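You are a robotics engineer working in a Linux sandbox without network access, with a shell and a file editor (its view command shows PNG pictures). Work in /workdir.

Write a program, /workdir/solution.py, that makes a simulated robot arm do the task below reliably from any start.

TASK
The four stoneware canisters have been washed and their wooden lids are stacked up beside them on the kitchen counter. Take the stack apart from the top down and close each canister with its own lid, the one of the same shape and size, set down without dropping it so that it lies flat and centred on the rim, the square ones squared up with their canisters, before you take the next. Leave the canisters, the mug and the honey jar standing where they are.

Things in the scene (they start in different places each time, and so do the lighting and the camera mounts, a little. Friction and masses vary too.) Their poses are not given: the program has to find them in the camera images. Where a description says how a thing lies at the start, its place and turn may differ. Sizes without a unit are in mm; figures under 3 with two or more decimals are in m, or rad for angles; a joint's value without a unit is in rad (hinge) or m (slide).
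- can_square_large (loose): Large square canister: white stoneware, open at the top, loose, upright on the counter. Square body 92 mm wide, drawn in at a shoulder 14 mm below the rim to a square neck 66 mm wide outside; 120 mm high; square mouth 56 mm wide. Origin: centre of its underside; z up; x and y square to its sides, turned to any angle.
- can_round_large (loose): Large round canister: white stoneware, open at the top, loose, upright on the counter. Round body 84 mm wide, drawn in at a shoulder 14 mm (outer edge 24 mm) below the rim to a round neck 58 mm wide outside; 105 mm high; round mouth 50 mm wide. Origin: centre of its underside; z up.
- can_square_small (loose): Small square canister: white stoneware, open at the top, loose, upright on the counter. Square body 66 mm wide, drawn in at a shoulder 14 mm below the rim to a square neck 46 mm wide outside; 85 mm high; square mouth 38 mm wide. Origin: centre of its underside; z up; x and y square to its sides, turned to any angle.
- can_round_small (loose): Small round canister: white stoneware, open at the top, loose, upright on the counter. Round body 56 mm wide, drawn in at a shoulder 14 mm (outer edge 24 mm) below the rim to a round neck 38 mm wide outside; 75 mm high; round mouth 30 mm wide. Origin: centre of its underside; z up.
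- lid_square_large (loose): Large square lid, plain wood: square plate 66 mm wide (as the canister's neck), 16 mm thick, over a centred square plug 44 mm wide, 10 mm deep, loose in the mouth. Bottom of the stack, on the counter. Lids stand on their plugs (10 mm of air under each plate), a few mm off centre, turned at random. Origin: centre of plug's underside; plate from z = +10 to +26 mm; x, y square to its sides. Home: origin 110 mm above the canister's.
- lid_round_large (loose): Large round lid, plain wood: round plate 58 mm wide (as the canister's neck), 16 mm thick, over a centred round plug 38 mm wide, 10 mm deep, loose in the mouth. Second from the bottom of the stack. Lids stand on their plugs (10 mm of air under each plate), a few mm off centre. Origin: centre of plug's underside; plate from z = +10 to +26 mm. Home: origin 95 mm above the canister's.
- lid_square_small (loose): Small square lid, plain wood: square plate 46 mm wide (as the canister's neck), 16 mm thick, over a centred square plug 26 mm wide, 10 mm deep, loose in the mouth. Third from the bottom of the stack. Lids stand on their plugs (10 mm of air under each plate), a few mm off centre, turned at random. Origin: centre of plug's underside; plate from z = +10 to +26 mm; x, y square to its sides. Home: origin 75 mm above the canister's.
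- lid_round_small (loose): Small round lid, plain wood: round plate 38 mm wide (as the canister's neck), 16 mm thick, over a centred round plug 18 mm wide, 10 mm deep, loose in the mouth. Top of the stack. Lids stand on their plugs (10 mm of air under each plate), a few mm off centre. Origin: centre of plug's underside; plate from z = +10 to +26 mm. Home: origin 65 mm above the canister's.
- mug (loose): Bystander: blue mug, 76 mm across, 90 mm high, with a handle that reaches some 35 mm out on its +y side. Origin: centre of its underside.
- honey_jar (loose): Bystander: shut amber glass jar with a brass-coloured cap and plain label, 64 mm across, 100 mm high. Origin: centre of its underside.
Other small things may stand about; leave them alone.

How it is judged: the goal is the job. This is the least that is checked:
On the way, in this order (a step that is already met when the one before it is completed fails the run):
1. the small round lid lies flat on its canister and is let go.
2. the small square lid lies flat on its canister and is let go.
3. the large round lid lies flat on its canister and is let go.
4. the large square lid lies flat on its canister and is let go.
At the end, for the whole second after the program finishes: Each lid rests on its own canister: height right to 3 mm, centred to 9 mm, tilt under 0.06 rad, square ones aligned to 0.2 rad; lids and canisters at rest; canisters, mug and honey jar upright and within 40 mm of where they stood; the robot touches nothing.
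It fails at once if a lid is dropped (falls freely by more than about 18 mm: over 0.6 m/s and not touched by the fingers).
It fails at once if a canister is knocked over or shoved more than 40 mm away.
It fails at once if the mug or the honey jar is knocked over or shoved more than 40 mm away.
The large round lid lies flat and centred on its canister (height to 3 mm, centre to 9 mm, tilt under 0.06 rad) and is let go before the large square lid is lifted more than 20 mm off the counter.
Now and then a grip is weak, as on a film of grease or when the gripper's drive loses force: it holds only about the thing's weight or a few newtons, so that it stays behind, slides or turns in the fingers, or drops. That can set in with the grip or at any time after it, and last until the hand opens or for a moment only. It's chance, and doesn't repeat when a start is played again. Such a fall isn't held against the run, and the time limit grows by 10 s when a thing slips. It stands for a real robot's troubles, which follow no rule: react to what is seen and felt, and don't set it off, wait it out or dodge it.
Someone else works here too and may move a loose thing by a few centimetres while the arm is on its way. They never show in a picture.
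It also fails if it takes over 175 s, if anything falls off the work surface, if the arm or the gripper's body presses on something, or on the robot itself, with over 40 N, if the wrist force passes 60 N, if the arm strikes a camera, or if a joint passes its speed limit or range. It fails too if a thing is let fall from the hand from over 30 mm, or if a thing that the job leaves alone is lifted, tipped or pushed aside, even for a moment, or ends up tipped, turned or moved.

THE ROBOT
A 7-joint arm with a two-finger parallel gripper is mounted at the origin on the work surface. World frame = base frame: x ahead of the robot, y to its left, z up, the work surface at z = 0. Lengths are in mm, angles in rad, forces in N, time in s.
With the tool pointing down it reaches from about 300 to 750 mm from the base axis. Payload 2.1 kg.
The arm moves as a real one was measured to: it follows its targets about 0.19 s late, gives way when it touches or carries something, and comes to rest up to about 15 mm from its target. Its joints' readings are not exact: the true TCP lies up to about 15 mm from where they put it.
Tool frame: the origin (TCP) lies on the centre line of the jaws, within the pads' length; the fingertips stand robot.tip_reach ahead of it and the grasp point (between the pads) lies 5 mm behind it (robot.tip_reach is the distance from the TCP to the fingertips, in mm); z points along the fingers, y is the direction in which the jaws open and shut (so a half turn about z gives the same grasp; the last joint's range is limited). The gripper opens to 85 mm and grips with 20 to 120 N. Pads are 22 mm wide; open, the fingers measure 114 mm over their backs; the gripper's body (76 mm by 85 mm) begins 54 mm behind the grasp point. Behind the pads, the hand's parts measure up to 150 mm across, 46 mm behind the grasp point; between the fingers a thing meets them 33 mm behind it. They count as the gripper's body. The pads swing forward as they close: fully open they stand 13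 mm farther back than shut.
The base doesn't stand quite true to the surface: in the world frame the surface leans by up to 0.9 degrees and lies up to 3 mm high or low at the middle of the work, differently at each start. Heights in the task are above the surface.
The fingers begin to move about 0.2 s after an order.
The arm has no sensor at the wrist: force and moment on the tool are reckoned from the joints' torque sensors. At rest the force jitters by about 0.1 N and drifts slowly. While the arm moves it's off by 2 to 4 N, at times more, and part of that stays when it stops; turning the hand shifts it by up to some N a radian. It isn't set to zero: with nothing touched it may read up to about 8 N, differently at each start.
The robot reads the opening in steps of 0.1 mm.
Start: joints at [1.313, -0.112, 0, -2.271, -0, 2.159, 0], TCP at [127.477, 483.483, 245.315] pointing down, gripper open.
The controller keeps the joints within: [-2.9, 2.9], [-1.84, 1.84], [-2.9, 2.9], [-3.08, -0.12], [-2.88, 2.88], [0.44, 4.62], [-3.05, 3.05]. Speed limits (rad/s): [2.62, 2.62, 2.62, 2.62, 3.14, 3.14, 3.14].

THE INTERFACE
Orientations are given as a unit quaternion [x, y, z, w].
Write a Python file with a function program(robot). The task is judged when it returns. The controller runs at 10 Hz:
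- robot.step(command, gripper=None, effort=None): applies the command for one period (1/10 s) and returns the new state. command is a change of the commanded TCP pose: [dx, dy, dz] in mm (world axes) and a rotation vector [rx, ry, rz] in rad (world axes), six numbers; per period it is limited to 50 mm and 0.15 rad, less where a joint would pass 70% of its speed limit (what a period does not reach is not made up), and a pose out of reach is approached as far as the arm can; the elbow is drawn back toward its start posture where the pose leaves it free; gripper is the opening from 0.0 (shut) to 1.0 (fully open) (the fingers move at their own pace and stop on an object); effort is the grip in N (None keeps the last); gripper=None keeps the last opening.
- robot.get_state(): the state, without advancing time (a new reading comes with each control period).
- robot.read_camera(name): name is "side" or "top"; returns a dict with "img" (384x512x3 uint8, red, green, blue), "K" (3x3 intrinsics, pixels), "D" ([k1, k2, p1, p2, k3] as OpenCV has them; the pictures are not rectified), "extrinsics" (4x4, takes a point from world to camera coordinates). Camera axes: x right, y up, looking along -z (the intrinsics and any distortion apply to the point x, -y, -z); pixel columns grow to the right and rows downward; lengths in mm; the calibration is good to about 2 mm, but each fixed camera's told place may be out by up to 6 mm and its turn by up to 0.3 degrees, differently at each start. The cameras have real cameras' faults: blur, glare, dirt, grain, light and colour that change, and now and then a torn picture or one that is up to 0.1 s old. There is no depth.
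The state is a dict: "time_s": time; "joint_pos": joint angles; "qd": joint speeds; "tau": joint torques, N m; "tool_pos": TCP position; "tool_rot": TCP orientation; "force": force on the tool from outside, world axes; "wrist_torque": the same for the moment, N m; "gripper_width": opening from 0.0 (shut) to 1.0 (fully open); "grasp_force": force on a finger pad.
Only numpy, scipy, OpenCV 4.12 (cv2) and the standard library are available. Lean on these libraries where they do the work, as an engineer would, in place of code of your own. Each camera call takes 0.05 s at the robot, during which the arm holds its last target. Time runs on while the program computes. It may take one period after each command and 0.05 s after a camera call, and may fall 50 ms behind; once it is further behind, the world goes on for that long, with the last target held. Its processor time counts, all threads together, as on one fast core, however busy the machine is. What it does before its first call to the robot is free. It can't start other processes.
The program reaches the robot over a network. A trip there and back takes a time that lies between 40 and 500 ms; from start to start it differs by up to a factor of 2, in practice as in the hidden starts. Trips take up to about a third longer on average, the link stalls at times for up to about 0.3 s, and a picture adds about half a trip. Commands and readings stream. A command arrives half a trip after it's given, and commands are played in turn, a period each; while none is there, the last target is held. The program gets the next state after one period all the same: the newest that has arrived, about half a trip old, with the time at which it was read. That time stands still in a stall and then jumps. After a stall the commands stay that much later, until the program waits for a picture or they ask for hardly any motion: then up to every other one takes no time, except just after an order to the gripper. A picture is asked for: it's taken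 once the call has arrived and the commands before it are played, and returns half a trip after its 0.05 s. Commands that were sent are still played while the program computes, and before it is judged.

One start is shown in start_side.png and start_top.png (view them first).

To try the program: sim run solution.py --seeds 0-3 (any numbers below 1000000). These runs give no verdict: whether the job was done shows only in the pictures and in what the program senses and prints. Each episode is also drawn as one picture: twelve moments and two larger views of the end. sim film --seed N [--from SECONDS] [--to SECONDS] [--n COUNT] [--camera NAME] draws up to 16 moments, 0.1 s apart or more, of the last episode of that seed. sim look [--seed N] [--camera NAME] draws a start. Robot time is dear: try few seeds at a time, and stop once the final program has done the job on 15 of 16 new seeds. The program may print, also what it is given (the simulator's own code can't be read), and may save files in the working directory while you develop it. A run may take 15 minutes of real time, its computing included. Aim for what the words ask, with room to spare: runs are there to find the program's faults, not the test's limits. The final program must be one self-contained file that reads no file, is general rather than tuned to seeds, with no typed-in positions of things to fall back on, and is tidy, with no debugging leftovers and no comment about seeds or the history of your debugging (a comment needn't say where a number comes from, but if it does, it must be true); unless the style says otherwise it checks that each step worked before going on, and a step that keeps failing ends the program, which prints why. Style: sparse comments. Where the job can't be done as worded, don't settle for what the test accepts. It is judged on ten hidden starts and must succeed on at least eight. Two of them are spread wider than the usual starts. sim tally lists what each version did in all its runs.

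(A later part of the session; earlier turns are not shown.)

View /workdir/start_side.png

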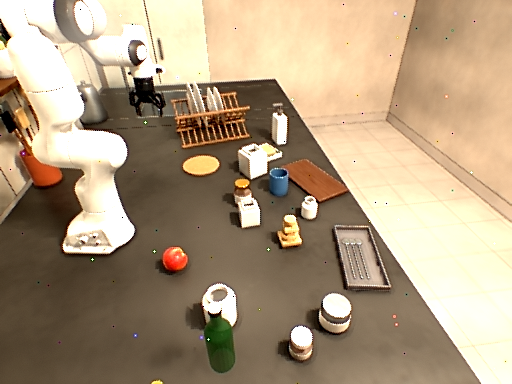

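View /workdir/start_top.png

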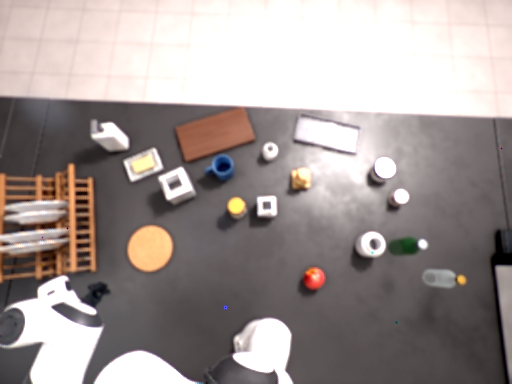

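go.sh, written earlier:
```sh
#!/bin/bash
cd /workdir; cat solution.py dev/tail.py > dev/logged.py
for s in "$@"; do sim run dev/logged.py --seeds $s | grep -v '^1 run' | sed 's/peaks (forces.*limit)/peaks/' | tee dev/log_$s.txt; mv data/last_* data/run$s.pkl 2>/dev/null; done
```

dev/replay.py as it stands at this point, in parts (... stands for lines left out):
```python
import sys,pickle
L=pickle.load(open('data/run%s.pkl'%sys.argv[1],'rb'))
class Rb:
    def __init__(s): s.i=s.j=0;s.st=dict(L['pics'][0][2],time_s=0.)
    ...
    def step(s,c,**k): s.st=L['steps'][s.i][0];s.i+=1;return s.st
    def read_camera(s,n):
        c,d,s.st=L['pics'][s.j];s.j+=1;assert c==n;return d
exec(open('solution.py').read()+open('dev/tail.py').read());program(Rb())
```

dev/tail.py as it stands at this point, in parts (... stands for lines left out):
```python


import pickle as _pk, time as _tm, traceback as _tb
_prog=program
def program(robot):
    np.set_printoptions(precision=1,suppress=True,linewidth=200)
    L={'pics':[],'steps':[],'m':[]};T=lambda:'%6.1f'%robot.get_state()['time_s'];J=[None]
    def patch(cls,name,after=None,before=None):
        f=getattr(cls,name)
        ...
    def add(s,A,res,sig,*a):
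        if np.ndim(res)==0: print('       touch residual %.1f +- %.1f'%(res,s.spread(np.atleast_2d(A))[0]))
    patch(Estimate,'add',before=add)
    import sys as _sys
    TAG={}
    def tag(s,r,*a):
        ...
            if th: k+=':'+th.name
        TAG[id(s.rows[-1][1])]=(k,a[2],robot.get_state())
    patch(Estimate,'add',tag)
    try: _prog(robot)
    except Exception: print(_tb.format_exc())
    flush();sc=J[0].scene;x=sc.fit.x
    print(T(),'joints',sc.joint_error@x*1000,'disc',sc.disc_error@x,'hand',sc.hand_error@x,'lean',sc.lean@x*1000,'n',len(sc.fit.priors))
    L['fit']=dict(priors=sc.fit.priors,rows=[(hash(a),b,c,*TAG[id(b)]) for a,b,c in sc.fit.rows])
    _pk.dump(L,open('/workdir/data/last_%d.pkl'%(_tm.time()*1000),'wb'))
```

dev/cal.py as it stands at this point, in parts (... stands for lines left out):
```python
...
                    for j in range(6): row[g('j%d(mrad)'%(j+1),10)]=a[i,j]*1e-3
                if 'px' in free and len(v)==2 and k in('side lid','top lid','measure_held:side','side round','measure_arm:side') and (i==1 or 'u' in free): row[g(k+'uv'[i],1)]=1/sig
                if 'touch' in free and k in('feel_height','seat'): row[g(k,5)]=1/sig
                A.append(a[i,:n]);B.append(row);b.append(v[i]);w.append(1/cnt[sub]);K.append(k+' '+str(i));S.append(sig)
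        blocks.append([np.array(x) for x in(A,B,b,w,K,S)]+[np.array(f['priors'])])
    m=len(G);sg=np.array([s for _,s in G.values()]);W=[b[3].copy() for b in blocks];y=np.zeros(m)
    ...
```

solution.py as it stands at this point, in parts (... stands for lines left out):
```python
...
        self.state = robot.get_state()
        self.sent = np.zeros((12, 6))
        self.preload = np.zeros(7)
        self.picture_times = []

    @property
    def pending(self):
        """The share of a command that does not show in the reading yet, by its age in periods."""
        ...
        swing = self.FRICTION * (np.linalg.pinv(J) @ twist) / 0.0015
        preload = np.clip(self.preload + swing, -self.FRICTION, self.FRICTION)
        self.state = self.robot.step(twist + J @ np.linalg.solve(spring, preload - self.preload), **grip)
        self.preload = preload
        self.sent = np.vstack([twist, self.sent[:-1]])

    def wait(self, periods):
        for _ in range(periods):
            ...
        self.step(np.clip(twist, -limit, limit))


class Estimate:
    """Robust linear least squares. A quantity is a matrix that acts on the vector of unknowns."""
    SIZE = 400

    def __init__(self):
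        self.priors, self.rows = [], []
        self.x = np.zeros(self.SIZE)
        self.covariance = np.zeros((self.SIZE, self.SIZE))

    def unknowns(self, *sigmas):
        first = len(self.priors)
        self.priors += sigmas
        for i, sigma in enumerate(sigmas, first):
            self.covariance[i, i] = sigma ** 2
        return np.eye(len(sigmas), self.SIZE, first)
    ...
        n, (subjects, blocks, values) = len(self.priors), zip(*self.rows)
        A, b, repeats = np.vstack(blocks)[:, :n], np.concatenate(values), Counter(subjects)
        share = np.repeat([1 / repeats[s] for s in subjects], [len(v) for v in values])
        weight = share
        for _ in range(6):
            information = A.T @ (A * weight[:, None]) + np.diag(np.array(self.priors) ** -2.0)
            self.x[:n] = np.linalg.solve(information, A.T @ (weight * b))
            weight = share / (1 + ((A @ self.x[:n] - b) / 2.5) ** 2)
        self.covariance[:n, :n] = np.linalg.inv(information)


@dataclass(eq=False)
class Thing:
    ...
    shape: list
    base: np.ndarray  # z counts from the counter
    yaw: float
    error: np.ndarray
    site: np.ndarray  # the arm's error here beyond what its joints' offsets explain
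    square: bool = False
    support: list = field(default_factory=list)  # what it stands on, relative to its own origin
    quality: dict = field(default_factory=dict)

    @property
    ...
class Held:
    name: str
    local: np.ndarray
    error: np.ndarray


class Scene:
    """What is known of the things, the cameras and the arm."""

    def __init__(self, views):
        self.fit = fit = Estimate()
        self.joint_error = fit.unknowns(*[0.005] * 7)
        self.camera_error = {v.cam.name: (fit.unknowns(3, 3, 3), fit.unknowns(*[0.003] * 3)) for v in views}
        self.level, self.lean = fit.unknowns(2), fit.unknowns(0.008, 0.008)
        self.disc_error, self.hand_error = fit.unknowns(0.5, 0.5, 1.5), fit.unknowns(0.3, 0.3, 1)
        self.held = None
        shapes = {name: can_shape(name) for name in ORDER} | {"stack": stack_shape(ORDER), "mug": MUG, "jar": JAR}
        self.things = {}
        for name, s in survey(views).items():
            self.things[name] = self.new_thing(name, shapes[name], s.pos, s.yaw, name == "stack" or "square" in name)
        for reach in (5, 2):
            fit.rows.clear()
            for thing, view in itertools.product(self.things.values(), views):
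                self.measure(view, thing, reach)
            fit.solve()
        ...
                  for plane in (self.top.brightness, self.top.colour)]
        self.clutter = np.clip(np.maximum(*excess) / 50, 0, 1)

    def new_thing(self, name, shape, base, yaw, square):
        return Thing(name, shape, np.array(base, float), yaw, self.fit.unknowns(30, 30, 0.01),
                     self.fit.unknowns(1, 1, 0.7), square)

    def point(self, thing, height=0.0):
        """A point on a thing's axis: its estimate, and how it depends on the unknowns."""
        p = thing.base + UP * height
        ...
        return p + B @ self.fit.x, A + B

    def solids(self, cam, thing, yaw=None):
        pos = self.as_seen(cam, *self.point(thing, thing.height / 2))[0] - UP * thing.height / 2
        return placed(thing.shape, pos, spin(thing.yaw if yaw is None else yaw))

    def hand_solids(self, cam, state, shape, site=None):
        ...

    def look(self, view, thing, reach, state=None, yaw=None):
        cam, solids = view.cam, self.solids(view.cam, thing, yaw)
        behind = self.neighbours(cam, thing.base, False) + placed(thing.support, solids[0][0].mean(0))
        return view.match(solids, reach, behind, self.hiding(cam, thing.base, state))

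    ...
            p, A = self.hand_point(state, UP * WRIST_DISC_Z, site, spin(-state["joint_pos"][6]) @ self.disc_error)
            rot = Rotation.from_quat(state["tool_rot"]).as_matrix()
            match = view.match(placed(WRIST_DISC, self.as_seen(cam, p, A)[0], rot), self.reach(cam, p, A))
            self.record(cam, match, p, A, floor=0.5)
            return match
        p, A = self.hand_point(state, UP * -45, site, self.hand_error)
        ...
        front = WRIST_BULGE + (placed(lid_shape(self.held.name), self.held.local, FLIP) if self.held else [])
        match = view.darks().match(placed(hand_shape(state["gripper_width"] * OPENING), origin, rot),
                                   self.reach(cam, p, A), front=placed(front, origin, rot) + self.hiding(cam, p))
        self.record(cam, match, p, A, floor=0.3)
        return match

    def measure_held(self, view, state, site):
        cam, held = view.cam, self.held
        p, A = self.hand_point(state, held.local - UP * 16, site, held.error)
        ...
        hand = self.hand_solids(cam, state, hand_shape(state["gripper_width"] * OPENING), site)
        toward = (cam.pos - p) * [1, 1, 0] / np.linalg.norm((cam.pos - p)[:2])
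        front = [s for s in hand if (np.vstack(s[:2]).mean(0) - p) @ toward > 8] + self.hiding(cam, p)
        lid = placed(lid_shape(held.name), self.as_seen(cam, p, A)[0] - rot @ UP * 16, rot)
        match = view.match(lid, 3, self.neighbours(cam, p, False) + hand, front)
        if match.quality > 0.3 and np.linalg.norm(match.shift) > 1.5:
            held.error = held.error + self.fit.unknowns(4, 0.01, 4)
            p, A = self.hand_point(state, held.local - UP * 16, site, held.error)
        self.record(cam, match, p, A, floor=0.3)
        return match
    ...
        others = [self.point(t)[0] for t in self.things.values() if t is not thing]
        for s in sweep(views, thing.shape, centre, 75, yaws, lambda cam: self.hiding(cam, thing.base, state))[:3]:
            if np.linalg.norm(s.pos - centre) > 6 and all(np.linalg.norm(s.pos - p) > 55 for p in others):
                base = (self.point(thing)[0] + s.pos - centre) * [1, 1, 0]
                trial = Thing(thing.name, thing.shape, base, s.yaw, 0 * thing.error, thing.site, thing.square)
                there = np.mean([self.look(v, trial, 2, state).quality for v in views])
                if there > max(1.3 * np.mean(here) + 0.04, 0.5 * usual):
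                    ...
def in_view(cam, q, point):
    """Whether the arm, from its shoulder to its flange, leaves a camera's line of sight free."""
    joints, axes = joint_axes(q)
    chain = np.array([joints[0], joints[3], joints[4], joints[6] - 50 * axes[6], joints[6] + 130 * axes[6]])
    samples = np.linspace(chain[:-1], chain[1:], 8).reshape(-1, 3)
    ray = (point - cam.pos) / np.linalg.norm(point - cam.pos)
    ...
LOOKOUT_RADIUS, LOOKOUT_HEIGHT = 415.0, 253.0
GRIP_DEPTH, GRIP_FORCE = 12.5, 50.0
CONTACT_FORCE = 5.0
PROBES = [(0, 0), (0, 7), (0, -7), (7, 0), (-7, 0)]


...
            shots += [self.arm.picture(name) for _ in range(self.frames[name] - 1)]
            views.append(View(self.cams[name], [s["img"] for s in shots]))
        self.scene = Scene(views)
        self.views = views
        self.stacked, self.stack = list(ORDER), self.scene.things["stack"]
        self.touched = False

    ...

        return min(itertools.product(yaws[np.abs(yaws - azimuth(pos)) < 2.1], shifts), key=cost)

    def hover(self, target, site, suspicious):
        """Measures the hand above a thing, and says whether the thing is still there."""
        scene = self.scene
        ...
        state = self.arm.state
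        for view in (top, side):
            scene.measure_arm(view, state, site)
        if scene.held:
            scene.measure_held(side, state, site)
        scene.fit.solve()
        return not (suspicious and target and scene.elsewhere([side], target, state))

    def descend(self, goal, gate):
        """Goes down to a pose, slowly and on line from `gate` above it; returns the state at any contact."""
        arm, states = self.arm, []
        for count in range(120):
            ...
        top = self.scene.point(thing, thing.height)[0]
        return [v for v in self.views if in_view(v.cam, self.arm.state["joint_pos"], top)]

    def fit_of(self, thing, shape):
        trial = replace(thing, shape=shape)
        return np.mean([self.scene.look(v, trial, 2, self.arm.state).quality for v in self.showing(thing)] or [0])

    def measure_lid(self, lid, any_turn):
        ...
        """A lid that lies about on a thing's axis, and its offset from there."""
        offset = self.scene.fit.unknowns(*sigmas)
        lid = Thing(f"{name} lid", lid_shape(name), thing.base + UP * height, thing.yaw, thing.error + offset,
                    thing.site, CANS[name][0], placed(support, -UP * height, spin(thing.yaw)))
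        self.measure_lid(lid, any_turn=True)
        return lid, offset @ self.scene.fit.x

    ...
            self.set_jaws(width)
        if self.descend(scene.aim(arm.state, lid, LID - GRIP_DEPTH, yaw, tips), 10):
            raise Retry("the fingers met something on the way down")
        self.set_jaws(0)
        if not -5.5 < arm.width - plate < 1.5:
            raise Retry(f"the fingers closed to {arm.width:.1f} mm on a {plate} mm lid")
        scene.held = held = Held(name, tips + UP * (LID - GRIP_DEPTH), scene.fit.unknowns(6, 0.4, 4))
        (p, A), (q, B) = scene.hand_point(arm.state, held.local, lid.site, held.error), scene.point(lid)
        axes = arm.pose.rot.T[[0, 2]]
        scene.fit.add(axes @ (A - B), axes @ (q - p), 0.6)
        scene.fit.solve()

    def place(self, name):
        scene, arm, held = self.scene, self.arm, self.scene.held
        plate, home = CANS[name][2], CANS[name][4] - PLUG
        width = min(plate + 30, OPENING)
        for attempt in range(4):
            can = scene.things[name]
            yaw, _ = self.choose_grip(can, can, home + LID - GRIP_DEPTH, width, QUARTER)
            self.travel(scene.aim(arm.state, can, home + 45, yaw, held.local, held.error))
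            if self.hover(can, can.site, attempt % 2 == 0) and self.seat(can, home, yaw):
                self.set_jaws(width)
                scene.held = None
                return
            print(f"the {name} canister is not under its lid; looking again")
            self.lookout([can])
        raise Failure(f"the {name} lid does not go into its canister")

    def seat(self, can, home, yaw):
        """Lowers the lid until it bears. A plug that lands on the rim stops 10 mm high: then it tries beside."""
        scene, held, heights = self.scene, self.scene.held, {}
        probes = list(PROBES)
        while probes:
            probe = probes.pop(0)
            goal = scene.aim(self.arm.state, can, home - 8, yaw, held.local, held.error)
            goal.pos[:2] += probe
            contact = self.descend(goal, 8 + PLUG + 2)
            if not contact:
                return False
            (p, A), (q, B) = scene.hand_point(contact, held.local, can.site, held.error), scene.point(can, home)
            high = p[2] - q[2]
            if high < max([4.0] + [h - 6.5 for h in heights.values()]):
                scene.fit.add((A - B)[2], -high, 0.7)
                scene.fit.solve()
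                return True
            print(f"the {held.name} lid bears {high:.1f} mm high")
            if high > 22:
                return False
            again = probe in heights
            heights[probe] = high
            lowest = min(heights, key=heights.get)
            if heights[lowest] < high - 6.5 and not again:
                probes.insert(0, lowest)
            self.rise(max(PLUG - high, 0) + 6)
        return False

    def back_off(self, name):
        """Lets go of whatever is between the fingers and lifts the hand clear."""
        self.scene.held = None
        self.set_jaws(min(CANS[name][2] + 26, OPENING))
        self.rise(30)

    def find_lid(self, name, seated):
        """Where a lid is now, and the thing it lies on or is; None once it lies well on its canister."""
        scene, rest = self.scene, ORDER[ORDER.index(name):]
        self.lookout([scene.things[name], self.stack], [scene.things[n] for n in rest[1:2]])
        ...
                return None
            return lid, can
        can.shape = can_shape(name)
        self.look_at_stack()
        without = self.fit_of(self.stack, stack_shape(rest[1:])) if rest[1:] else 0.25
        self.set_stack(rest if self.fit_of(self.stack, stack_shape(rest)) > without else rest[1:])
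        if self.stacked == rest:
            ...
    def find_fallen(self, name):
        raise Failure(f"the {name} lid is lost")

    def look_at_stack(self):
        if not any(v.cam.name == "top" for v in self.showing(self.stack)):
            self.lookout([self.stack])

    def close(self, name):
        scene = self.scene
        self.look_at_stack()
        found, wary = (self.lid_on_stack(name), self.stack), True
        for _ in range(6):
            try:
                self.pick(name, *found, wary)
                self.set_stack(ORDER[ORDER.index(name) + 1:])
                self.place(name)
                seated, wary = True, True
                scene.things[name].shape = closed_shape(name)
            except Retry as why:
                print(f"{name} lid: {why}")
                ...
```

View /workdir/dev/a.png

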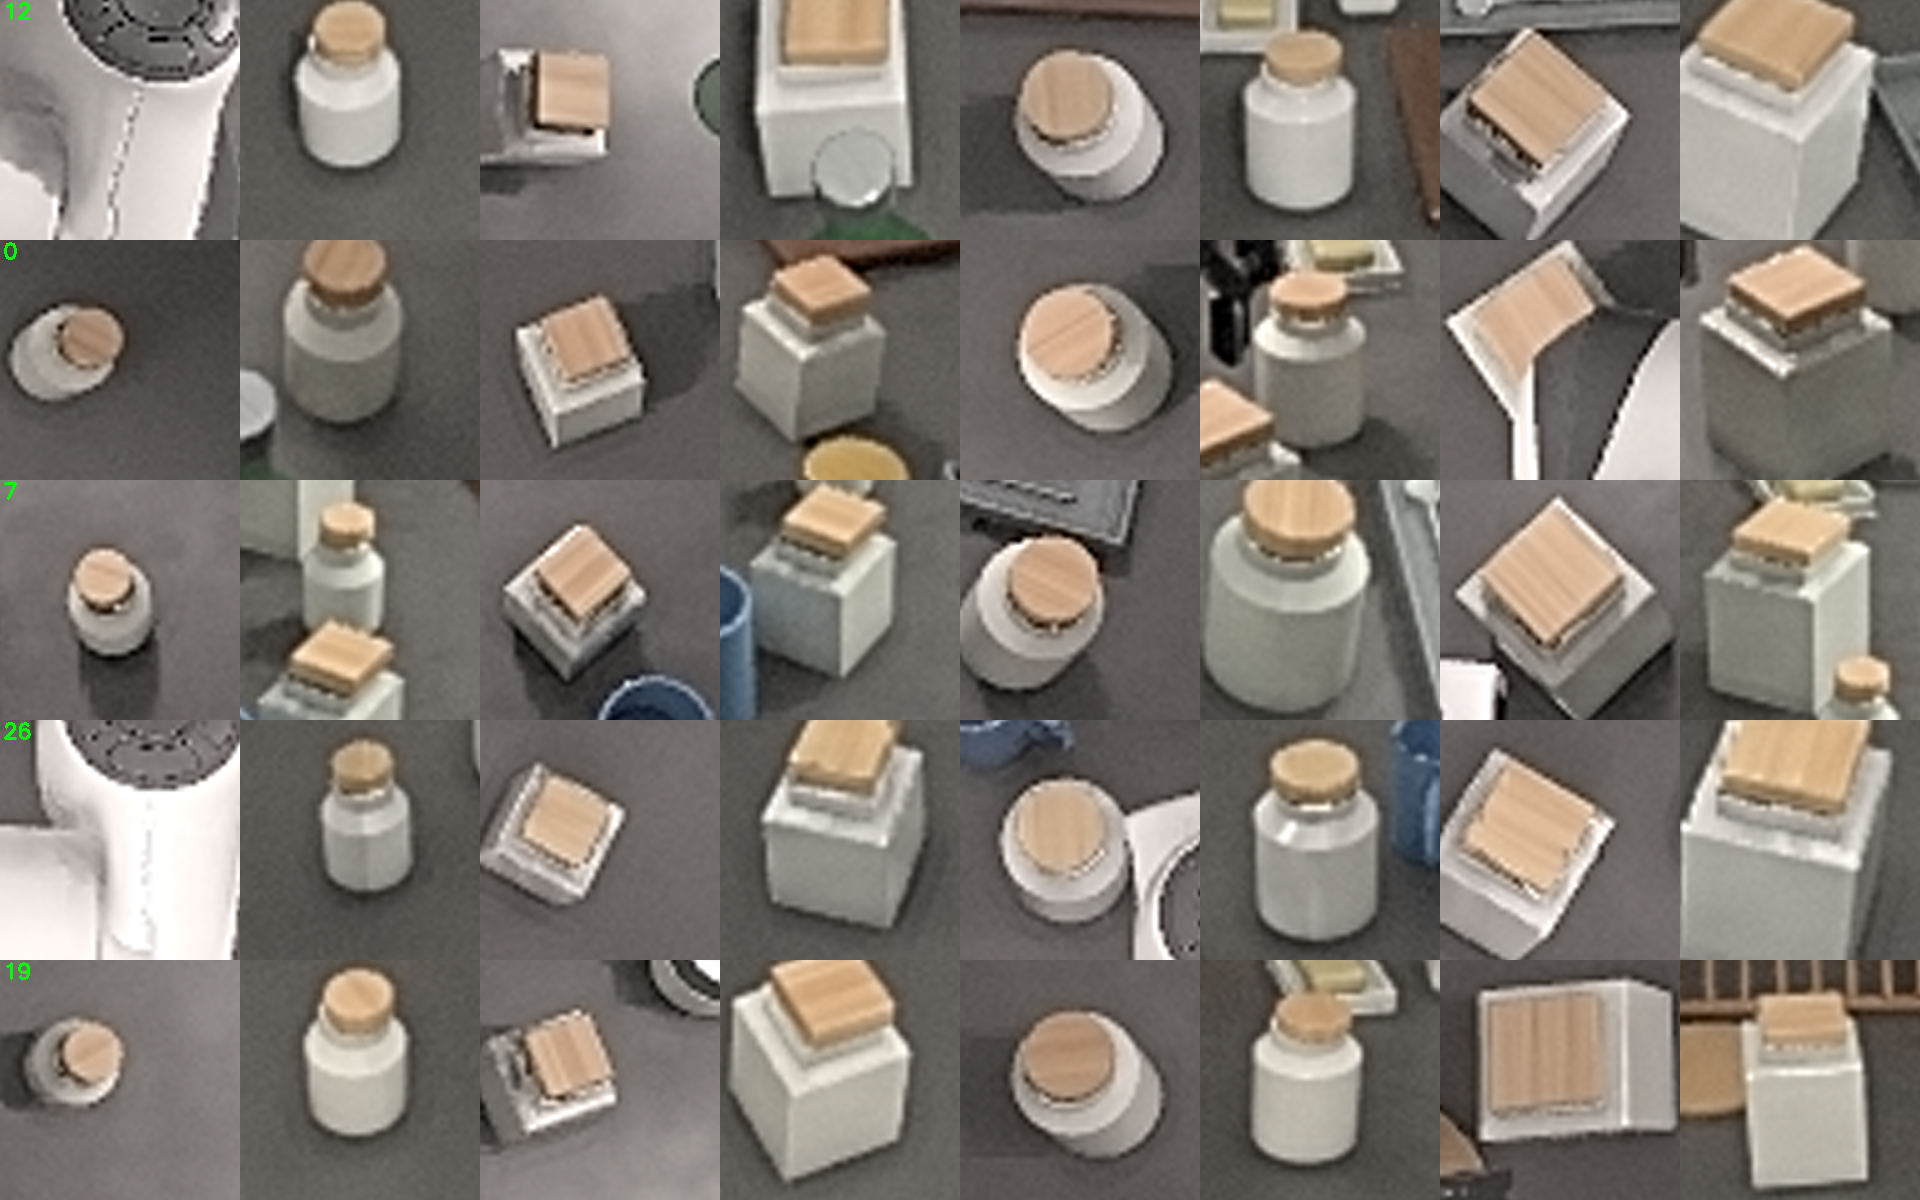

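```bash
cd /workdir; python3 - <<'E'
s=open('solution.py').read()
def rep(a,b):
    global s
    assert s.count(a)>=1,a
    s=s.replace(a,b)
def between(a,b,new):
    global s
    i=s.index(a);j=s.index(b,i) if b else len(s)
    s=s[:i]+new+s[j:]
rep("        self.priors, self.rows = [], []\n        self.x = np.zeros(self.SIZE)\n","        self.priors, self.rows = [], []\n        self.x, self.expected = np.zeros(self.SIZE), np.zeros(self.SIZE)\n")
rep("def unknowns(self, *sigmas):\n        first = len(self.priors)\n        self.priors += sigmas\n","def unknowns(self, *sigmas, mean=0.0):\n        first = len(self.priors)\n        self.priors += sigmas\n        self.x[first:len(self.priors)] = self.expected[first:len(self.priors)] = mean\n")
rep('''        weight = share
        for _ in range(6):
            information = A.T @ (A * weight[:, None]) + np.diag(np.array(self.priors) ** -2.0)
            self.x[:n] = np.linalg.solve(information, A.T @ (weight * b))
''','''        weight, prior = share, np.array(self.priors) ** -2.0
        for _ in range(6):
            information = A.T @ (A * weight[:, None]) + np.diag(prior)
            self.x[:n] = np.linalg.solve(information, A.T @ (weight * b) + prior * self.expected[:n])
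''')
rep("SIZE = 400","SIZE = 600")
rep("fit.unknowns(*[0.005] * 7)","fit.unknowns(*[0.004] * 7, mean=JOINT_BIAS)")
rep("        self.disc_error, self.hand_error = fit.unknowns(0.5, 0.5, 1.5), fit.unknowns(0.3, 0.3, 1)\n","        self.disc_error = fit.unknowns(0.7, 0.7, 1.5, mean=[-1.5, 0, -0.5])\n        self.hand_error = fit.unknowns(0.3, 0.3, 0.8, mean=[0, 0, -3.7])\n")
rep("class Estimate:",'''# Calibration: the usual error of the joints' readings, and how much higher than they are things look.
JOINT_BIAS = np.array([5, 7.5, 0, -4, 16, -9, 0]) * 1e-3
RESTING_LID_LOOKS, HELD_LID_LOOKS, ROUND_CAN_LOOKS = -2.3, 1.4, 1.0


class Estimate:''')
rep("    quality: dict = field","    looks: float = 0.0\n    quality: dict = field")
rep("[0] - UP * thing.height / 2\n","[0] + UP * (thing.looks - thing.height / 2)\n")
rep("placed(thing.support, solids[0][0].mean(0))","placed(thing.support, solids[0][0].mean(0) - UP * thing.looks)")
rep("self.as_seen(cam, p, A)[0] - rot @ UP * 16, rot)\n","self.as_seen(cam, p, A)[0] + rot @ UP * (HELD_LID_LOOKS - 16), rot)\n")
rep('''        for name, s in survey(views).items():
            self.things[name] = self.new_thing(name, shapes[name], s.pos, s.yaw, name == "stack" or "square" in name)
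''','''        for name, s in survey(views).items():
            self.things[name] = Thing(name, shapes[name], s.pos, s.yaw, fit.unknowns(30, 30, 0.01), self.new_site(),
                                      square=name == "stack" or "square" in name,
                                      looks=ROUND_CAN_LOOKS if "round" in name else 0.0)
''')
between("    def new_thing(","    def point(",'''    def new_site(self):
        return self.fit.unknowns(1, 1, 0.7)

''')
rep("trial = Thing(thing.name, thing.shape, base, s.yaw, 0 * thing.error, thing.site, thing.square)","trial = replace(thing, base=base, yaw=s.yaw, error=0 * thing.error)")
rep("base = (self.point(thing)[0] + s.pos - centre) * [1, 1, 0]","base = np.r_[(self.point(thing)[0] + s.pos - centre)[:2], thing.base[2]]")
rep("self.record(cam, match, p, A, floor=0.5)","self.record(cam, match, p, A, floor=0.45)")
rep("self.record(cam, match, p, A, floor=0.3)\n        return match\n\n    def elsewhere","self.record(cam, match, p, A, floor=0.4)\n        return match\n\n    def elsewhere")
rep("self.record(cam, match, p, A, floor=0.3)","self.record(cam, match, p, A, floor=0.35)")
rep("chain = np.array([joints[0], joints[3], joints[4], joints[6] - 50 * axes[6], joints[6] + 130 * axes[6]])",
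    "chain = np.array([joints[0], joints[3], joints[4] - 55 * axes[5], joints[4], joints[6] - 50 * axes[6],\n                      joints[6] + 130 * axes[6]])")
rep("        self.preload = preload\n","        self.preload = preload\n        self.weakest_grip = min(self.weakest_grip, self.state[\"grasp_force\"])\n")
rep("        self.picture_times = []\n","        self.picture_times = []\n        self.weakest_grip = 0.0\n")
rep("PROBES = [(0, 0), (0, 7), (0, -7), (7, 0), (-7, 0)]","WEAK_GRIP = 12.0\nPROBES = [(0, 0), (0, 8.5), (0, -8.5), (8.5, 0), (-8.5, 0)]")
rep("        self.views = views\n","        self.views = self.first_views = views\n")
rep('''placed(support, -UP * height, spin(thing.yaw)))
''','''placed(support, -UP * height, spin(thing.yaw)), RESTING_LID_LOOKS)
''')
rep('''        self.set_jaws(0)
        if not -5.5''','''        self.set_jaws(0)
        if arm.state["grasp_force"] < WEAK_GRIP and arm.width > plate / 2:
            print(f"the grip on the {name} lid is weak; gripping again")
            self.set_jaws(width)
            self.set_jaws(0)
        arm.weakest_grip = arm.state["grasp_force"]
        if not -5.5''')
rep("    error: np.ndarray\n\n\nclass Scene","    error: np.ndarray\n    slid: bool = False\n\n\nclass Scene")
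rep('''            held.error = held.error + self.fit.unknowns(4, 0.01, 4)
''','''            self.loosen_held()
''')
rep("    def measure_held(self",'''    def loosen_held(self):
        self.held.error = self.held.error + self.fit.unknowns(3, 0.01, 4)
        self.held.slid = True

    def measure_held(self''')
rep('''        if scene.held:
            scene.measure_held(side, state, site)
''','''        if scene.held:
            if min(self.arm.weakest_grip, state["grasp_force"]) < WEAK_GRIP:
                print(f"the grip on the {scene.held.name} lid gave way")
                scene.loosen_held()
                self.arm.weakest_grip = GRIP_FORCE
            scene.measure_held(side, state, site)
''')
rep("not (suspicious and target and","not (wary and");rep("def hover(self, target, site, suspicious):","def hover(self, target, site, wary):")
between("    def place(self","    def back_off(",'''    def place(self, name):
        """Sets the held lid on its canister; says whether it was felt to sit, in a firm grip."""
        scene, arm, held = self.scene, self.arm, self.scene.held
        plate, home = CANS[name][2], CANS[name][4] - PLUG
        width = min(plate + 30, OPENING)
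        can = scene.things[name]
        for attempt in range(4):
            yaw, _ = self.choose_grip(can, can, home + LID - GRIP_DEPTH, width, QUARTER)
            self.travel(scene.aim(arm.state, can, home + 48, yaw, held.local, held.error))
            if self.hover(can, can.site, attempt % 2 == 0) and self.seat(can, home, yaw, attempt * QUARTER / 2):
                firm = arm.weakest_grip >= WEAK_GRIP and not held.slid
                self.set_jaws(width)
                scene.held = None
                return firm
            print(f"the {name} lid has not found its canister; looking again")
            self.lookout([can])
        raise Failure(f"the {name} lid does not go into its canister")

    def seat(self, can, home, yaw, twist):
        """Lowers the lid until it bears. A plug that lands on the rim stops 10 mm high: then it tries beside."""
        scene, arm, held = self.scene, self.arm, self.scene.held
        probes, heights = list(PROBES), {}
        while probes:
            probe = probes.pop(0)
            goal = scene.aim(arm.state, can, home - 8, yaw, held.local, held.error)
            goal.pos += spin(twist)[:, :2] @ probe
            if heights:
                above = Pose(arm.pose.pos + UP * 15, arm.pose.rot)
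                arm.glide(above, Pose(np.r_[goal.pos[:2], above.pos[2]], goal.rot))
            contact = self.descend(goal, 8 + PLUG + 2)
            if not contact:
                return arm.state["grasp_force"] < WEAK_GRIP
            (p, A), (q, B) = scene.hand_point(contact, held.local, can.site, held.error), scene.point(can, home)
            high = p[2] - q[2]
            if high < max([4.0] + [h - 6.5 for h in heights.values()]):
                if abs(high) > 3.5 or arm.weakest_grip < WEAK_GRIP:
                    held.slid = held.slid or high < 0
                else:
                    scene.fit.add((A - B)[2], -high, 0.7)
                    scene.fit.solve()
                return True
            print(f"the {held.name} lid bears {high:.1f} mm high")
            if high > 25:
                return False
            again = probe in heights
            heights[probe] = high
            lowest = min(heights, key=heights.get)
            if heights[lowest] < high - 6.5 and not again:
                probes.insert(0, lowest)
        return False

''')
between("    def find_lid(self","    def look_at_stack(",'''    def covered(self, name, expected):
        """Whether a canister looks closed rather than open."""
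        can = self.scene.things[name]
        plate = replace(can, shape=closed_shape(name)[-1:])
        for view in self.showing(can):
            before = next(v for v in self.first_views if v.cam is view.cam)
            solids, hiding = self.scene.solids(view.cam, plate), self.scene.hiding(view.cam, can.base)
            if view.tint(solids, hiding) > max(before.tint(solids, hiding), 0) + 0.08:
                return True
        return self.fit_of(can, closed_shape(name)) > self.fit_of(can, can_shape(name)) - (0.05 if expected else 0)

    def find_lid(self, name, seated):
        """Where a lid is now, and the thing it lies on or is; None once it lies well on its canister."""
        scene, rest = self.scene, ORDER[ORDER.index(name):]
        can = scene.things[name]
        self.lookout([can] + [self.stack] * (len(rest) > 1 or not seated), [scene.things[n] for n in rest[1:2]])
        self.bring_into_view(can)
        if self.covered(name, seated):
            spread = 5 if seated else 8
            lid, (x, y, z) = self.lid_upon(name, can, CANS[name][4] - PLUG, can_shape(name), (spread, spread, 4))
            aside, turn = np.hypot(x, y), abs(wrap(lid.yaw - can.yaw, QUARTER))
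            print(f"the {name} lid lies {aside:.1f} mm off centre, {z:.1f} mm high, turned {turn:.2f} rad")
            if seated:
                well = aside < 9.5 and z < 8 and (aside < 6.5 or z < 4) and turn < 0.25
            else:
                well = aside < 5.5 and z < 5 and turn < 0.12
            can.shape = closed_shape(name)
            return None if well else (lid, can)
        can.shape = can_shape(name)
        self.bring_into_view(self.stack)
        without = self.fit_of(self.stack, stack_shape(rest[1:])) if rest[1:] else 0.25
        self.set_stack(rest if self.fit_of(self.stack, stack_shape(rest)) > without else rest[1:])
        if self.stacked == rest:
            return self.lid_on_stack(name), self.stack
        return self.find_fallen(name)

    def find_fallen(self, name):
        """Searches the counter for a lid that was not there at the start."""
        scene, square = self.scene, CANS[name][0]
        shape = lid_shape(name)
        for _ in range(2):
            views, taken = self.views, [scene.point(t)[0] for t in scene.things.values()]
            top, before = views[1], self.first_views[1]
            for s in search_counter(views, shape, SQUARE_YAWS if square else [0.0], 16):
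                solids = placed(shape, s.pos, spin(s.yaw))
                now = top.match(solids, 2).quality
                vacated = np.linalg.norm(s.pos - self.stack.base) < 50
                if (now > 0.35 and (vacated or before.match(solids, 2).quality < 0.6 * now)
                        and all(np.linalg.norm(s.pos - p) > 45 for p in taken)
                        and in_view(top.cam, self.arm.state["joint_pos"], s.pos)):
                    lid = Thing(f"{name} lid", shape, s.pos, s.yaw, scene.fit.unknowns(8, 8, 5), scene.new_site(),
                                square, looks=RESTING_LID_LOOKS)
                    self.measure_lid(lid, any_turn=True)
                    if self.fit_of(lid, placed(shape[::-1], UP * LID, FLIP)) > 1.15 * self.fit_of(lid, shape):
                        raise Failure(f"the {name} lid lies upside down")
                    print(f"the {name} lid has fallen to {s.pos[:2].round()}")
                    self.touched = False
                    return lid, lid
            self.lookout([replace(self.stack, base=self.arm.pose.pos * [1.2, 1.2, 0])])
        raise Failure(f"the {name} lid is lost")

''')
between("    def look_at_stack(","    def close(",'''    def bring_into_view(self, thing):
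        if not any(v.cam.name == "top" for v in self.showing(thing)):
            self.lookout([thing])

''')
rep("        self.look_at_stack()\n","        self.bring_into_view(self.stack)\n")
rep('''                self.place(name)
                seated, wary = True, True
''','''                scene.things[name].shape = can_shape(name)
                seated, wary = self.place(name), True
''')
rep("        return replace" if False else "    def fit_of(self, thing, shape):\n        trial = replace(thing, shape=shape)\n","    def fit_of(self, thing, shape):\n        trial = replace(thing, shape=shape)\n")
open('solution.py','w').write(s)
t=open('dev/tail.py').read()
t=t.replace("    L['fit']=","    L['end']={n:sc.point(t)[0] for n,t in sc.things.items()}\n    L['fit']=").replace("priors=sc.fit.priors,","priors=sc.fit.priors,mean=sc.fit.expected,")
t=t.replace("    import sys as _sys","""    def los(s,r,name):
        i=ORDER.index(name);f=Job.fit_of.__closure__ and (lambda sh:np.mean([s.scene.look(v,replace(s.stack,shape=sh),2,s.arm.state).quality for v in s.showing(s.stack)]))
        if DEEP: buf.append('stackfit '+' '.join('%.2f'%f(stack_shape(ORDER[k:])) if 0<=k<4 else '-' for k in(i-1,i,i+1)))
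    patch(Job,'lid_on_stack',los)
    L['calls']=[]
    for nm in('descend','travel','set_jaws','rise'):
        patch(Job,nm,lambda s,r,*a,nm=nm:L['calls'].append((nm,r,s.arm.state,s.arm.weakest_grip)))
    import sys as _sys""").replace("_prog=program\n","_prog=program\nDEEP=False\nHOOK=None\n").replace("    try: _prog(robot)","    if HOOK: HOOK(patch)\n    try: _prog(robot)")
open('dev/tail.py','w').write(t)
c=open('dev/cal.py').read()
c=c.replace("b.append(v[i])","b.append(v[i]-a[i]@f['mean'])");open('dev/cal.py','w').write(c)
E
cat > dev/replay.py <<'E'
import sys,pickle,glob,os
L=pickle.load(open('data/run%s.pkl'%sys.argv[1],'rb'))
class Rb:
    def __init__(s): s.j=0;s.st=dict(L['pics'][0][2],time_s=0.)
    def get_state(s): return s.st
    def step(s,c,**k): return s.st
    def read_camera(s,n):
        c,d,s.st=L['pics'][s.j];s.j+=1;assert c==n;return d
rb=Rb();exec(open('solution.py').read());calls=list(L['calls'])
def stub(nm):
    def f(self,*a):
        n,r,st,w=calls.pop(0);assert n==nm,(n,nm);rb.st=self.arm.state=st;self.arm.weakest_grip=w;return r
    setattr(Job,nm,f)
for nm in('descend','travel','set_jaws','rise'): stub(nm)
exec(open('dev/tail.py').read());DEEP=True;program(rb)
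for f in glob.glob('data/last_*'): os.rename(f,'data/run%sr.pkl'%sys.argv[1])
E
dev/go.sh 13 6 11 9 | grep -v '^seed.*drawn'
```

```text
seed 13: ran (90.06 s, 3.89 s of it while the program computed)
  peaks: {'wrist_N': 9.91, 'joint_speed': 0.52}
  printed:
       5.2 frames {'side': 1, 'top': 2} {'small round': [496, -263], 'small square': [417, -145], 'large round': [560, 12], 'large square': [662, 165], 'stack': [569, -148], 'mug': [461, 348], 'jar': [664, 43]}
           side-lid(-0.7,-0.6)q0.57 top-lid(-0.1,-0.1)q0.82
           grip(0.00,0) gap 67 disc(0.1,-0.4)q0.72 hand(0.1,-0.8)q0.73 | hover@   9.7 True w63.9 f0
      12.8 descend contact True off [ -0.7   0.  -10.5] yaw 0.01
           touch residual -0.2 +- 1.9
      16.7 descend contact False off [-0.3 -0.8 -0.4] yaw 0.01
      17.8 gripped 35.7 force 49.9
           grip(1.57,0) gap 75 disc(-0.2,-0.1)q0.53 hand(-0.2,-0.2)q0.67 held(-0.3,-1.5)q0.62 | hover@  22.3 True w35.7 f50
      25.9 descend contact True off [ -0.6   0.1 -10.3] yaw 1.58
           touch residual -2.2 +- 2.9
           hand(0.3,-1.2)q0.65 disc(0.1,0.7)q0.45 | lookout@  30.2 side-lid(0.1,-0.5)q0.54 top-lid(-0.0,0.0)q0.92
    the small round lid lies 0.5 mm off centre, 1.4 mm high, turned 0.00 rad
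           side-lid(-0.2,-0.3)q0.58 top-lid(-0.1,0.2)q0.87
           grip(-0.12,0) gap 52 disc(0.1,-0.4)q0.70 hand(0.0,-0.2)q0.66 | hover@  34.1 True w72.0 f0
      37.5 descend contact False off [-0.1  0.4 -0.8] yaw -0.11
      38.5 gripped 45.5 force 49.2
           grip(-1.34,0) gap 77 disc(-0.2,0.3)q0.61 hand(-0.1,0.0)q0.76 held(0.2,0.0)q0.50 | hover@  42.3 True w45.5 f49
      45.3 descend contact True off [-0.2  0.4 -9.7] yaw -1.33
           touch residual -1.6 +- 1.3
           hand(-0.4,0.7)q0.68 disc(-0.1,0.2)q0.47 | lookout@  49.1 side-lid(0.5,-0.2)q0.61 top-lid(0.3,-0.3)q0.83
    the small square lid lies 1.4 mm off centre, 1.0 mm high, turned 0.12 rad
           side-lid(-0.1,0.2)q0.66 top-lid(-0.2,0.0)q0.96
           grip(0.00,0) gap 43 disc(-0.0,-0.2)q0.66 hand(-0.3,0.1)q0.64 | hover@  53.1 True w84.1 f0
      56.2 descend contact False off [-0.1  0.5 -1. ] yaw 0.01
      57.1 gripped 55.6 force 53.1
           grip(1.57,0) gap 25 disc(-0.2,0.1)q0.54 hand(0.1,0.3)q0.74 held(0.2,-0.0)q0.61 | hover@  61.3 True w55.6 f53
      64.9 descend contact True off [-0.4 -1.1 -8.5] yaw 1.58
           touch residual -0.5 +- 1.1
           hand(0.2,-0.6)q0.61 disc(-0.3,-0.2)q0.61 | lookout@  69.1 side-lid(0.1,-0.7)q0.52 top-lid(-0.0,-0.5)q0.82
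    the large round lid lies 0.9 mm off centre, 2.6 mm high, turned 0.00 rad
           side-lid(0.5,-0.1)q0.67 top-lid(0.1,-0.3)q0.88
           grip(-0.04,0) gap 40 disc(0.1,-0.4)q0.71 hand(-0.1,0.1)q0.59 | hover@  73.7 True w85.0 f0
      77.1 descend contact False off [-0.4 -0.5 -1.1] yaw -0.03
      78.0 gripped 64.3 force 58.2
           grip(-1.18,0) gap 78 disc(-0.0,-0.3)q0.70 hand(0.3,0.4)q0.82 held(-0.3,0.6)q0.54 | hover@  81.8 True w64.3 f58
      84.6 descend contact True off [ 0.  -0.  -8.5] yaw -1.18
           touch residual -0.4 +- 1.3
           hand(0.3,-0.4)q0.66 disc(0.2,0.3)q0.57 | lookout@  88.5 side-lid(0.7,-0.3)q0.52 top-lid(-0.4,-0.2)q0.81
    the large square lid lies 2.0 mm off centre, 0.0 mm high, turned 0.01 rad
    all four canisters are closed
      88.5 joints [  4.4   6.6  -0.9  -3.4  17.  -10.6  -0. ] disc [-1.4  0.  -1.5] hand [ 0.1  0.1 -3.8] lean [-2.5 -0.4] n 109
seed 6: ran (109.62 s, 4.03 s of it while the program computed)
  peaks: {'wrist_N': 8.86, 'joint_speed': 0.46}
  printed:
       6.6 frames {'side': 1, 'top': 3} {'small round': [487, 401], 'small square': [532, -62], 'large round': [574, -399], 'large square': [565, 308], 'stack': [527, 97], 'mug': [625, -144], 'jar': [679, 29]}
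           side-lid(0.2,-0.6)q0.47 top-lid(-0.0,-0.7)q0.59
           grip(-0.00,0) gap 74 disc(-0.2,0.8)q0.56 hand(0.2,3.7)q0.21 | hover@  11.3 True w63.9 f0
      14.9 descend contact True off [-0.8 -1.1 -6.7] yaw 0.01
           touch residual 3.8 +- 2.7
      19.3 descend contact False off [ 0.3 -0.  -1.2] yaw 0.01
      20.5 gripped 35.7 force 49.9
           grip(1.57,0) gap 33 disc(-1.2,-0.3)q0.47 hand(1.0,3.6)q0.00 held(0.7,-2.3)q0.37 | hover@  25.9 True w35.7 f50
      28.6 descend contact True off [ -2.2  -0.5 -17.6] yaw 1.58
    the small round lid bears 9.5 mm high
      30.1 descend contact True off [  1.   -0.7 -27.4] yaw 1.58
    the small round lid bears 19.2 mm high
      33.6 descend contact True off [ -0.9  -0.3 -17.6] yaw 1.58
           hand(0.2,-1.1)q0.20 disc(-0.7,0.7)q0.44 | lookout@  38.8 side-lid(0.1,-0.4)q0.54 top-lid(-0.1,-0.0)q0.81
    the small round lid lies 0.1 mm off centre, 1.6 mm high, turned 0.00 rad
           side-lid(0.1,-0.4)q0.48 top-lid(0.3,-0.1)q0.73
           grip(0.21,0) gap 59 disc(-0.0,-0.0)q0.51 hand(-0.9,0.8)q0.16 | hover@  43.5 True w72.0 f0
      47.2 descend contact False off [-0.4  0.1 -1.2] yaw 0.22
      48.2 gripped 44.5 force 52.1
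           grip(-1.22,0) gap 58 disc(-0.1,0.1)q0.53 hand(0.3,2.6)q0.03 held(-3.6,-1.8)q0.00 | hover@  53.2 True w44.5 f52
      57.1 descend contact True off [-0.8  0.2 -7.8] yaw -1.21
           touch residual 0.3 +- 1.2
           hand(1.1,-1.3)q0.18 disc(-0.2,0.1)q0.55 | lookout@  62.0 side-lid(0.3,0.2)q0.39 top-lid(-1.4,-0.0)q0.97
    the small square lid lies 4.7 mm off centre, -3.9 mm high, turned 0.13 rad
           side-lid(-0.6,-0.3)q0.50 top-lid(0.1,0.5)q0.78
           grip(0.00,0) gap 43 disc(0.0,-0.1)q0.58 hand(-0.8,-0.3)q0.24 | hover@  66.7 True w84.1 f0
      69.9 descend contact False off [ 0.   0.4 -0.7] yaw 0.01
      71.0 gripped 55.7 force 53.2
           grip(-1.57,0) gap 100 disc(1.0,-0.1)q0.38 hand(0.8,3.6)q0.00 held(0.3,-3.6)q0.00 | hover@  76.2 True w55.7 f53
      79.3 descend contact True off [ 0.1  0.2 -7.3] yaw -1.57
           touch residual 0.8 +- 1.8
           hand(-2.2,-3.6)q0.00 disc(-0.1,-0.0)q0.49 | lookout@  84.7 side-lid(0.5,0.5)q0.44 top-lid(0.7,-0.3)q0.57
    the large round lid lies 2.2 mm off centre, 0.7 mm high, turned 0.00 rad
           side-lid(0.1,-0.3)q0.62 top-lid(-0.1,0.1)q0.72
           grip(-0.24,0) gap 47 disc(-0.1,-0.2)q0.58 hand(0.1,-0.7)q0.09 | hover@  89.5 True w85.0 f0
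      93.6 descend contact False off [ 0.1  0.4 -1.1] yaw -0.23
      94.8 gripped 64.3 force 57.6
           grip(-1.24,0) gap 88 disc(-0.4,0.3)q0.49 hand(-0.7,2.6)q0.00 held(-1.8,-1.0)q0.26 | hover@  99.5 True w64.3 f57
     102.9 descend contact True off [-0.3 -0.2 -9.7] yaw -1.23
           touch residual -1.7 +- 1.3
           hand(-0.2,-0.2)q0.18 disc(-0.2,-0.0)q0.50 | lookout@ 108.0 side-lid(0.4,0.5)q0.46 top-lid(-0.4,-0.0)q0.75
    the large square lid lies 2.4 mm off centre, -3.2 mm high, turned 0.01 rad
    all four canisters are closed
     108.1 joints [ 3.8  6.9  1.7 -3.8 17.5 -7.9 -0. ] disc [-1.6  0.  -0.6] hand [-0.1 -0.  -3.8] lean [0.4 0.9] n 109
seed 11: ran (110.15 s, 3.68 s of it while the program computed)
  peaks: {'wrist_N': 11.61, 'joint_speed': 0.64}
  printed:
       6.2 frames {'side': 3, 'top': 4} {'small round': [370, 380], 'small square': [655, -96], 'large round': [565, 146], 'large square': [492, -163], 'stack': [412, -379], 'mug': [642, 23], 'jar': [425, 158]}
           side-lid(1.3,0.4)q0.54 top-lid(0.8,-0.6)q0.43
           grip(0.00,0) gap 100 disc(-0.0,0.4)q0.40 hand(-0.8,-0.8)q0.59 | hover@  12.5 True w63.9 f0
      15.8 descend contact True off [-0.3  0.6 -9.7] yaw 0.01
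           touch residual 1.1 +- 2.1
      20.0 descend contact False off [-0.3 -0.1 -0. ] yaw 0.01
      21.0 gripped 35.7 force 49.9
           grip(1.57,0) gap 100 disc(-0.6,0.2)q0.41 hand(-0.5,-0.2)q0.55 held(-0.2,-0.6)q0.35 | hover@  27.4 True w35.7 f50
      30.9 descend contact True off [-1.4 -0.  -5.2] yaw 1.58
           touch residual 3.0 +- 2.1
    the mug has moved
           hand(-0.4,-0.1)q0.67 disc(-3.0,-3.0)q0.00 | lookout@  36.3 fit[small round,4]=0.28 fit[small round,4]=0.24 side-lid(0.3,-0.1)q0.40 top-lid(-0.1,5.6)q0.00
    the small round lid lies 1.1 mm off centre, 0.2 mm high, turned 0.00 rad
           side-lid(0.1,0.7)q0.50 top-lid(0.2,0.4)q0.38
           grip(-0.44,0) gap 100 disc(0.4,-0.4)q0.40 hand(-0.4,0.4)q0.59 | hover@  42.6 True w72.0 f0
      45.9 descend contact False off [-0.1 -0.1 -1.1] yaw -0.43
      46.8 gripped 44.5 force 52.2
           grip(-1.98,0) gap 57 disc(0.3,-0.7)q0.60 hand(0.2,0.5)q0.55 held(-0.2,0.5)q0.36 | hover@  52.5 True w44.5 f52
      56.4 descend contact True off [-1.2 -0.  -8.7] yaw -1.98
           touch residual -0.6 +- 1.4
           hand(-0.1,-0.0)q0.56 disc(0.4,-0.7)q0.15 | lookout@  62.0 fit[small square,3]=0.69 fit[small square,3]=0.62 side-lid(0.1,-0.3)q0.58 top-lid(0.0,-0.5)q0.78
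    the small square lid lies 0.8 mm off centre, 1.3 mm high, turned 0.16 rad
           side-lid(0.3,0.9)q0.45 top-lid(-0.0,0.4)q0.57
           grip(-0.00,0) gap 100 disc(0.1,0.1)q0.46 hand(0.1,-0.5)q0.57 | hover@  67.7 True w84.1 f0
      71.0 descend contact False off [ 0.1  0.2 -1.1] yaw 0.01
      71.9 gripped 55.7 force 53.1
           grip(1.57,0) gap 55 disc(-0.5,0.0)q0.36 hand(0.0,-0.0)q0.68 held(0.2,0.6)q0.62 | hover@  77.4 True w55.7 f53
      80.6 descend contact True off [-0.6  1.2 -7.5] yaw 1.58
           touch residual 0.7 +- 1.1
           hand(-0.0,-0.6)q0.48 disc(0.1,0.1)q0.23 | lookout@  85.8 fit[large round,4]=0.70 fit[large round,4]=0.59 side-lid(0.3,-0.2)q0.64 top-lid(-0.5,-1.1)q0.64
    the large round lid lies 3.4 mm off centre, -0.3 mm high, turned 0.00 rad
           side-lid(-0.7,-0.6)q0.32 top-lid(-0.0,0.6)q0.53
           grip(0.29,0) gap 100 disc(0.7,-0.5)q0.36 hand(0.2,0.4)q0.53 | hover@  91.3 True w85.0 f0
      94.8 descend contact False off [-0.2 -0.2 -1.2] yaw 0.30
      95.7 gripped 64.2 force 58.4
           grip(0.96,0) gap 100 disc(-0.2,0.1)q0.48 hand(0.3,0.0)q0.58 held(0.1,0.5)q0.35 | hover@ 100.4 True w64.2 f58
     103.6 descend contact True off [-0.1  0.1 -7.5] yaw 0.96
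           touch residual 0.5 +- 0.9
           hand(0.2,-0.4)q0.60 disc(-0.3,0.2)q0.40 | lookout@ 108.6 fit[large square,3]=0.58 fit[large square,3]=0.46 side-lid(0.1,-0.0)q0.58 top-lid(-1.3,-1.0)q0.56
    the large square lid lies 4.3 mm off centre, -3.0 mm high, turned 0.00 rad
    all four canisters are closed
     108.7 joints [  6.5   5.9  -1.4  -2.6  14.9 -11.2  -0. ] disc [-1.3 -0.2 -1.1] hand [ 0.  -0.  -4.1] lean [ 4.5 -4.4] n 109
seed 9: ran (95.61 s, 3.61 s of it while the program computed)
  peaks: {'wrist_N': 12.92, 'joint_speed': 0.58}
  printed:
       5.9 frames {'side': 1, 'top': 2} {'small round': [487, 173], 'small square': [677, -185], 'large round': [474, -221], 'large square': [531, 311], 'stack': [433, -88], 'mug': [382, 399], 'jar': [623, 30]}
           side-lid(0.8,-0.3)q0.50 top-lid(1.1,-1.3)q0.62
           grip(0.00,0) gap 44 disc(0.0,-1.8)q0.53 hand(0.7,-0.1)q0.71 | hover@  10.4 True w63.9 f0
      13.2 descend contact True off [-0.8 -0.1 -9.7] yaw 0.01
           touch residual 0.8 +- 1.8
      17.4 descend contact False off [-0.1  0.2 -0.3] yaw 0.01
      18.5 gripped 35.7 force 49.9
           grip(-1.57,0) gap 47 disc(0.0,-1.0)q0.50 hand(0.1,0.0)q0.66 held(0.1,-0.3)q0.66 | hover@  23.2 True w35.7 f50
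      26.6 descend contact True off [-1.2 -0.1 -6.8] yaw -1.56
           touch residual 1.4 +- 1.4
           hand(0.4,-0.2)q0.51 disc(0.1,-1.5)q0.31 | lookout@  31.2 fit[small round,4]=0.60 fit[small round,4]=0.55 side-lid(0.1,-0.0)q0.54 top-lid(-0.7,-0.7)q0.79
    the small round lid lies 3.1 mm off centre, -1.0 mm high, turned 0.00 rad
           side-lid(0.3,0.1)q0.57 top-lid(0.3,0.3)q0.64
           grip(-0.19,0) gap 36 disc(-0.3,-0.2)q0.51 hand(-0.2,-0.6)q0.75 | hover@  35.2 True w72.0 f0
      38.3 descend contact False off [-0.3 -0.  -0.9] yaw -0.18
      39.6 gripped 45.5 force 7.9
    the grip on the small square lid is weak; gripping again
      41.6 gripped 44.5 force 51.9
           grip(-0.82,0) gap 100 disc(-0.1,0.0)q0.66 hand(-0.1,-0.2)q0.35 held(-0.3,0.7)q0.70 | hover@  45.3 True w44.5 f52
      48.5 descend contact True off [-1.  -0.1 -8. ] yaw -0.81
           touch residual 0.1 +- 1.6
           hand(0.3,0.1)q0.58 disc(-0.3,0.5)q0.31 | lookout@  53.2 fit[small square,3]=0.65 fit[small square,3]=0.55 side-lid(0.7,-0.2)q0.65 top-lid(0.2,-1.0)q0.74
    the small square lid lies 2.5 mm off centre, 1.6 mm high, turned 0.04 rad
           side-lid(-0.3,-0.3)q0.57 top-lid(-0.6,0.9)q0.63
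           grip(-0.00,0) gap 23 disc(-0.1,-0.1)q0.58 hand(-0.1,-0.0)q0.74 | hover@  56.9 True w84.1 f0
      59.9 descend contact False off [-0.4  0.3 -0.7] yaw 0.01
      61.0 gripped 55.7 force 52.9
           grip(1.57,0) gap 100 disc(-0.1,-0.3)q0.49 hand(0.4,0.8)q0.72 held(0.1,-0.3)q0.53 | hover@  65.6 True w55.7 f53
      69.3 descend contact True off [-0.7  0.5 -7.7] yaw 1.58
           touch residual 0.4 +- 1.0
           hand(0.4,-0.3)q0.59 disc(0.2,0.0)q0.30 | lookout@  73.7 fit[large round,4]=0.64 fit[large round,4]=0.53 side-lid(0.4,-0.3)q0.66 top-lid(0.8,-0.4)q0.72
    the large round lid lies 2.3 mm off centre, 3.0 mm high, turned 0.00 rad
           side-lid(-0.6,-0.5)q0.60 top-lid(-0.2,0.9)q0.66
           grip(0.50,0) gap 22 disc(0.1,-0.2)q0.58 hand(0.1,0.2)q0.72 | hover@  77.6 True w85.0 f0
      80.5 descend contact False off [-0.3  0.7 -1.1] yaw 0.51
      81.5 gripped 64.3 force 58.3
           grip(-0.94,0) gap 82 disc(-0.6,0.2)q0.33 hand(0.1,0.1)q0.72 held(-0.8,-0.2)q0.48 | hover@  86.0 True w64.3 f58
      89.5 descend contact True off [-0.1 -0.3 -8.1] yaw -0.93
           touch residual 0.1 +- 1.4
           hand(-0.1,-0.7)q0.66 disc(0.1,-0.1)q0.19 | lookout@  94.0 fit[large square,3]=0.48 fit[large square,3]=0.38 side-lid(0.7,-0.7)q0.44 top-lid(0.8,-2.0)q0.44
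    the large square lid lies 5.5 mm off centre, 4.6 mm high, turned 0.07 rad
    all four canisters are closed
      94.1 joints [  5.1   8.8  -2.8  -3.4  16.7 -11.7  -0. ] disc [-1.1  0.1 -0.4] hand [-0.1  0.  -3.6] lean [-11.2  -4.5] n 106
```

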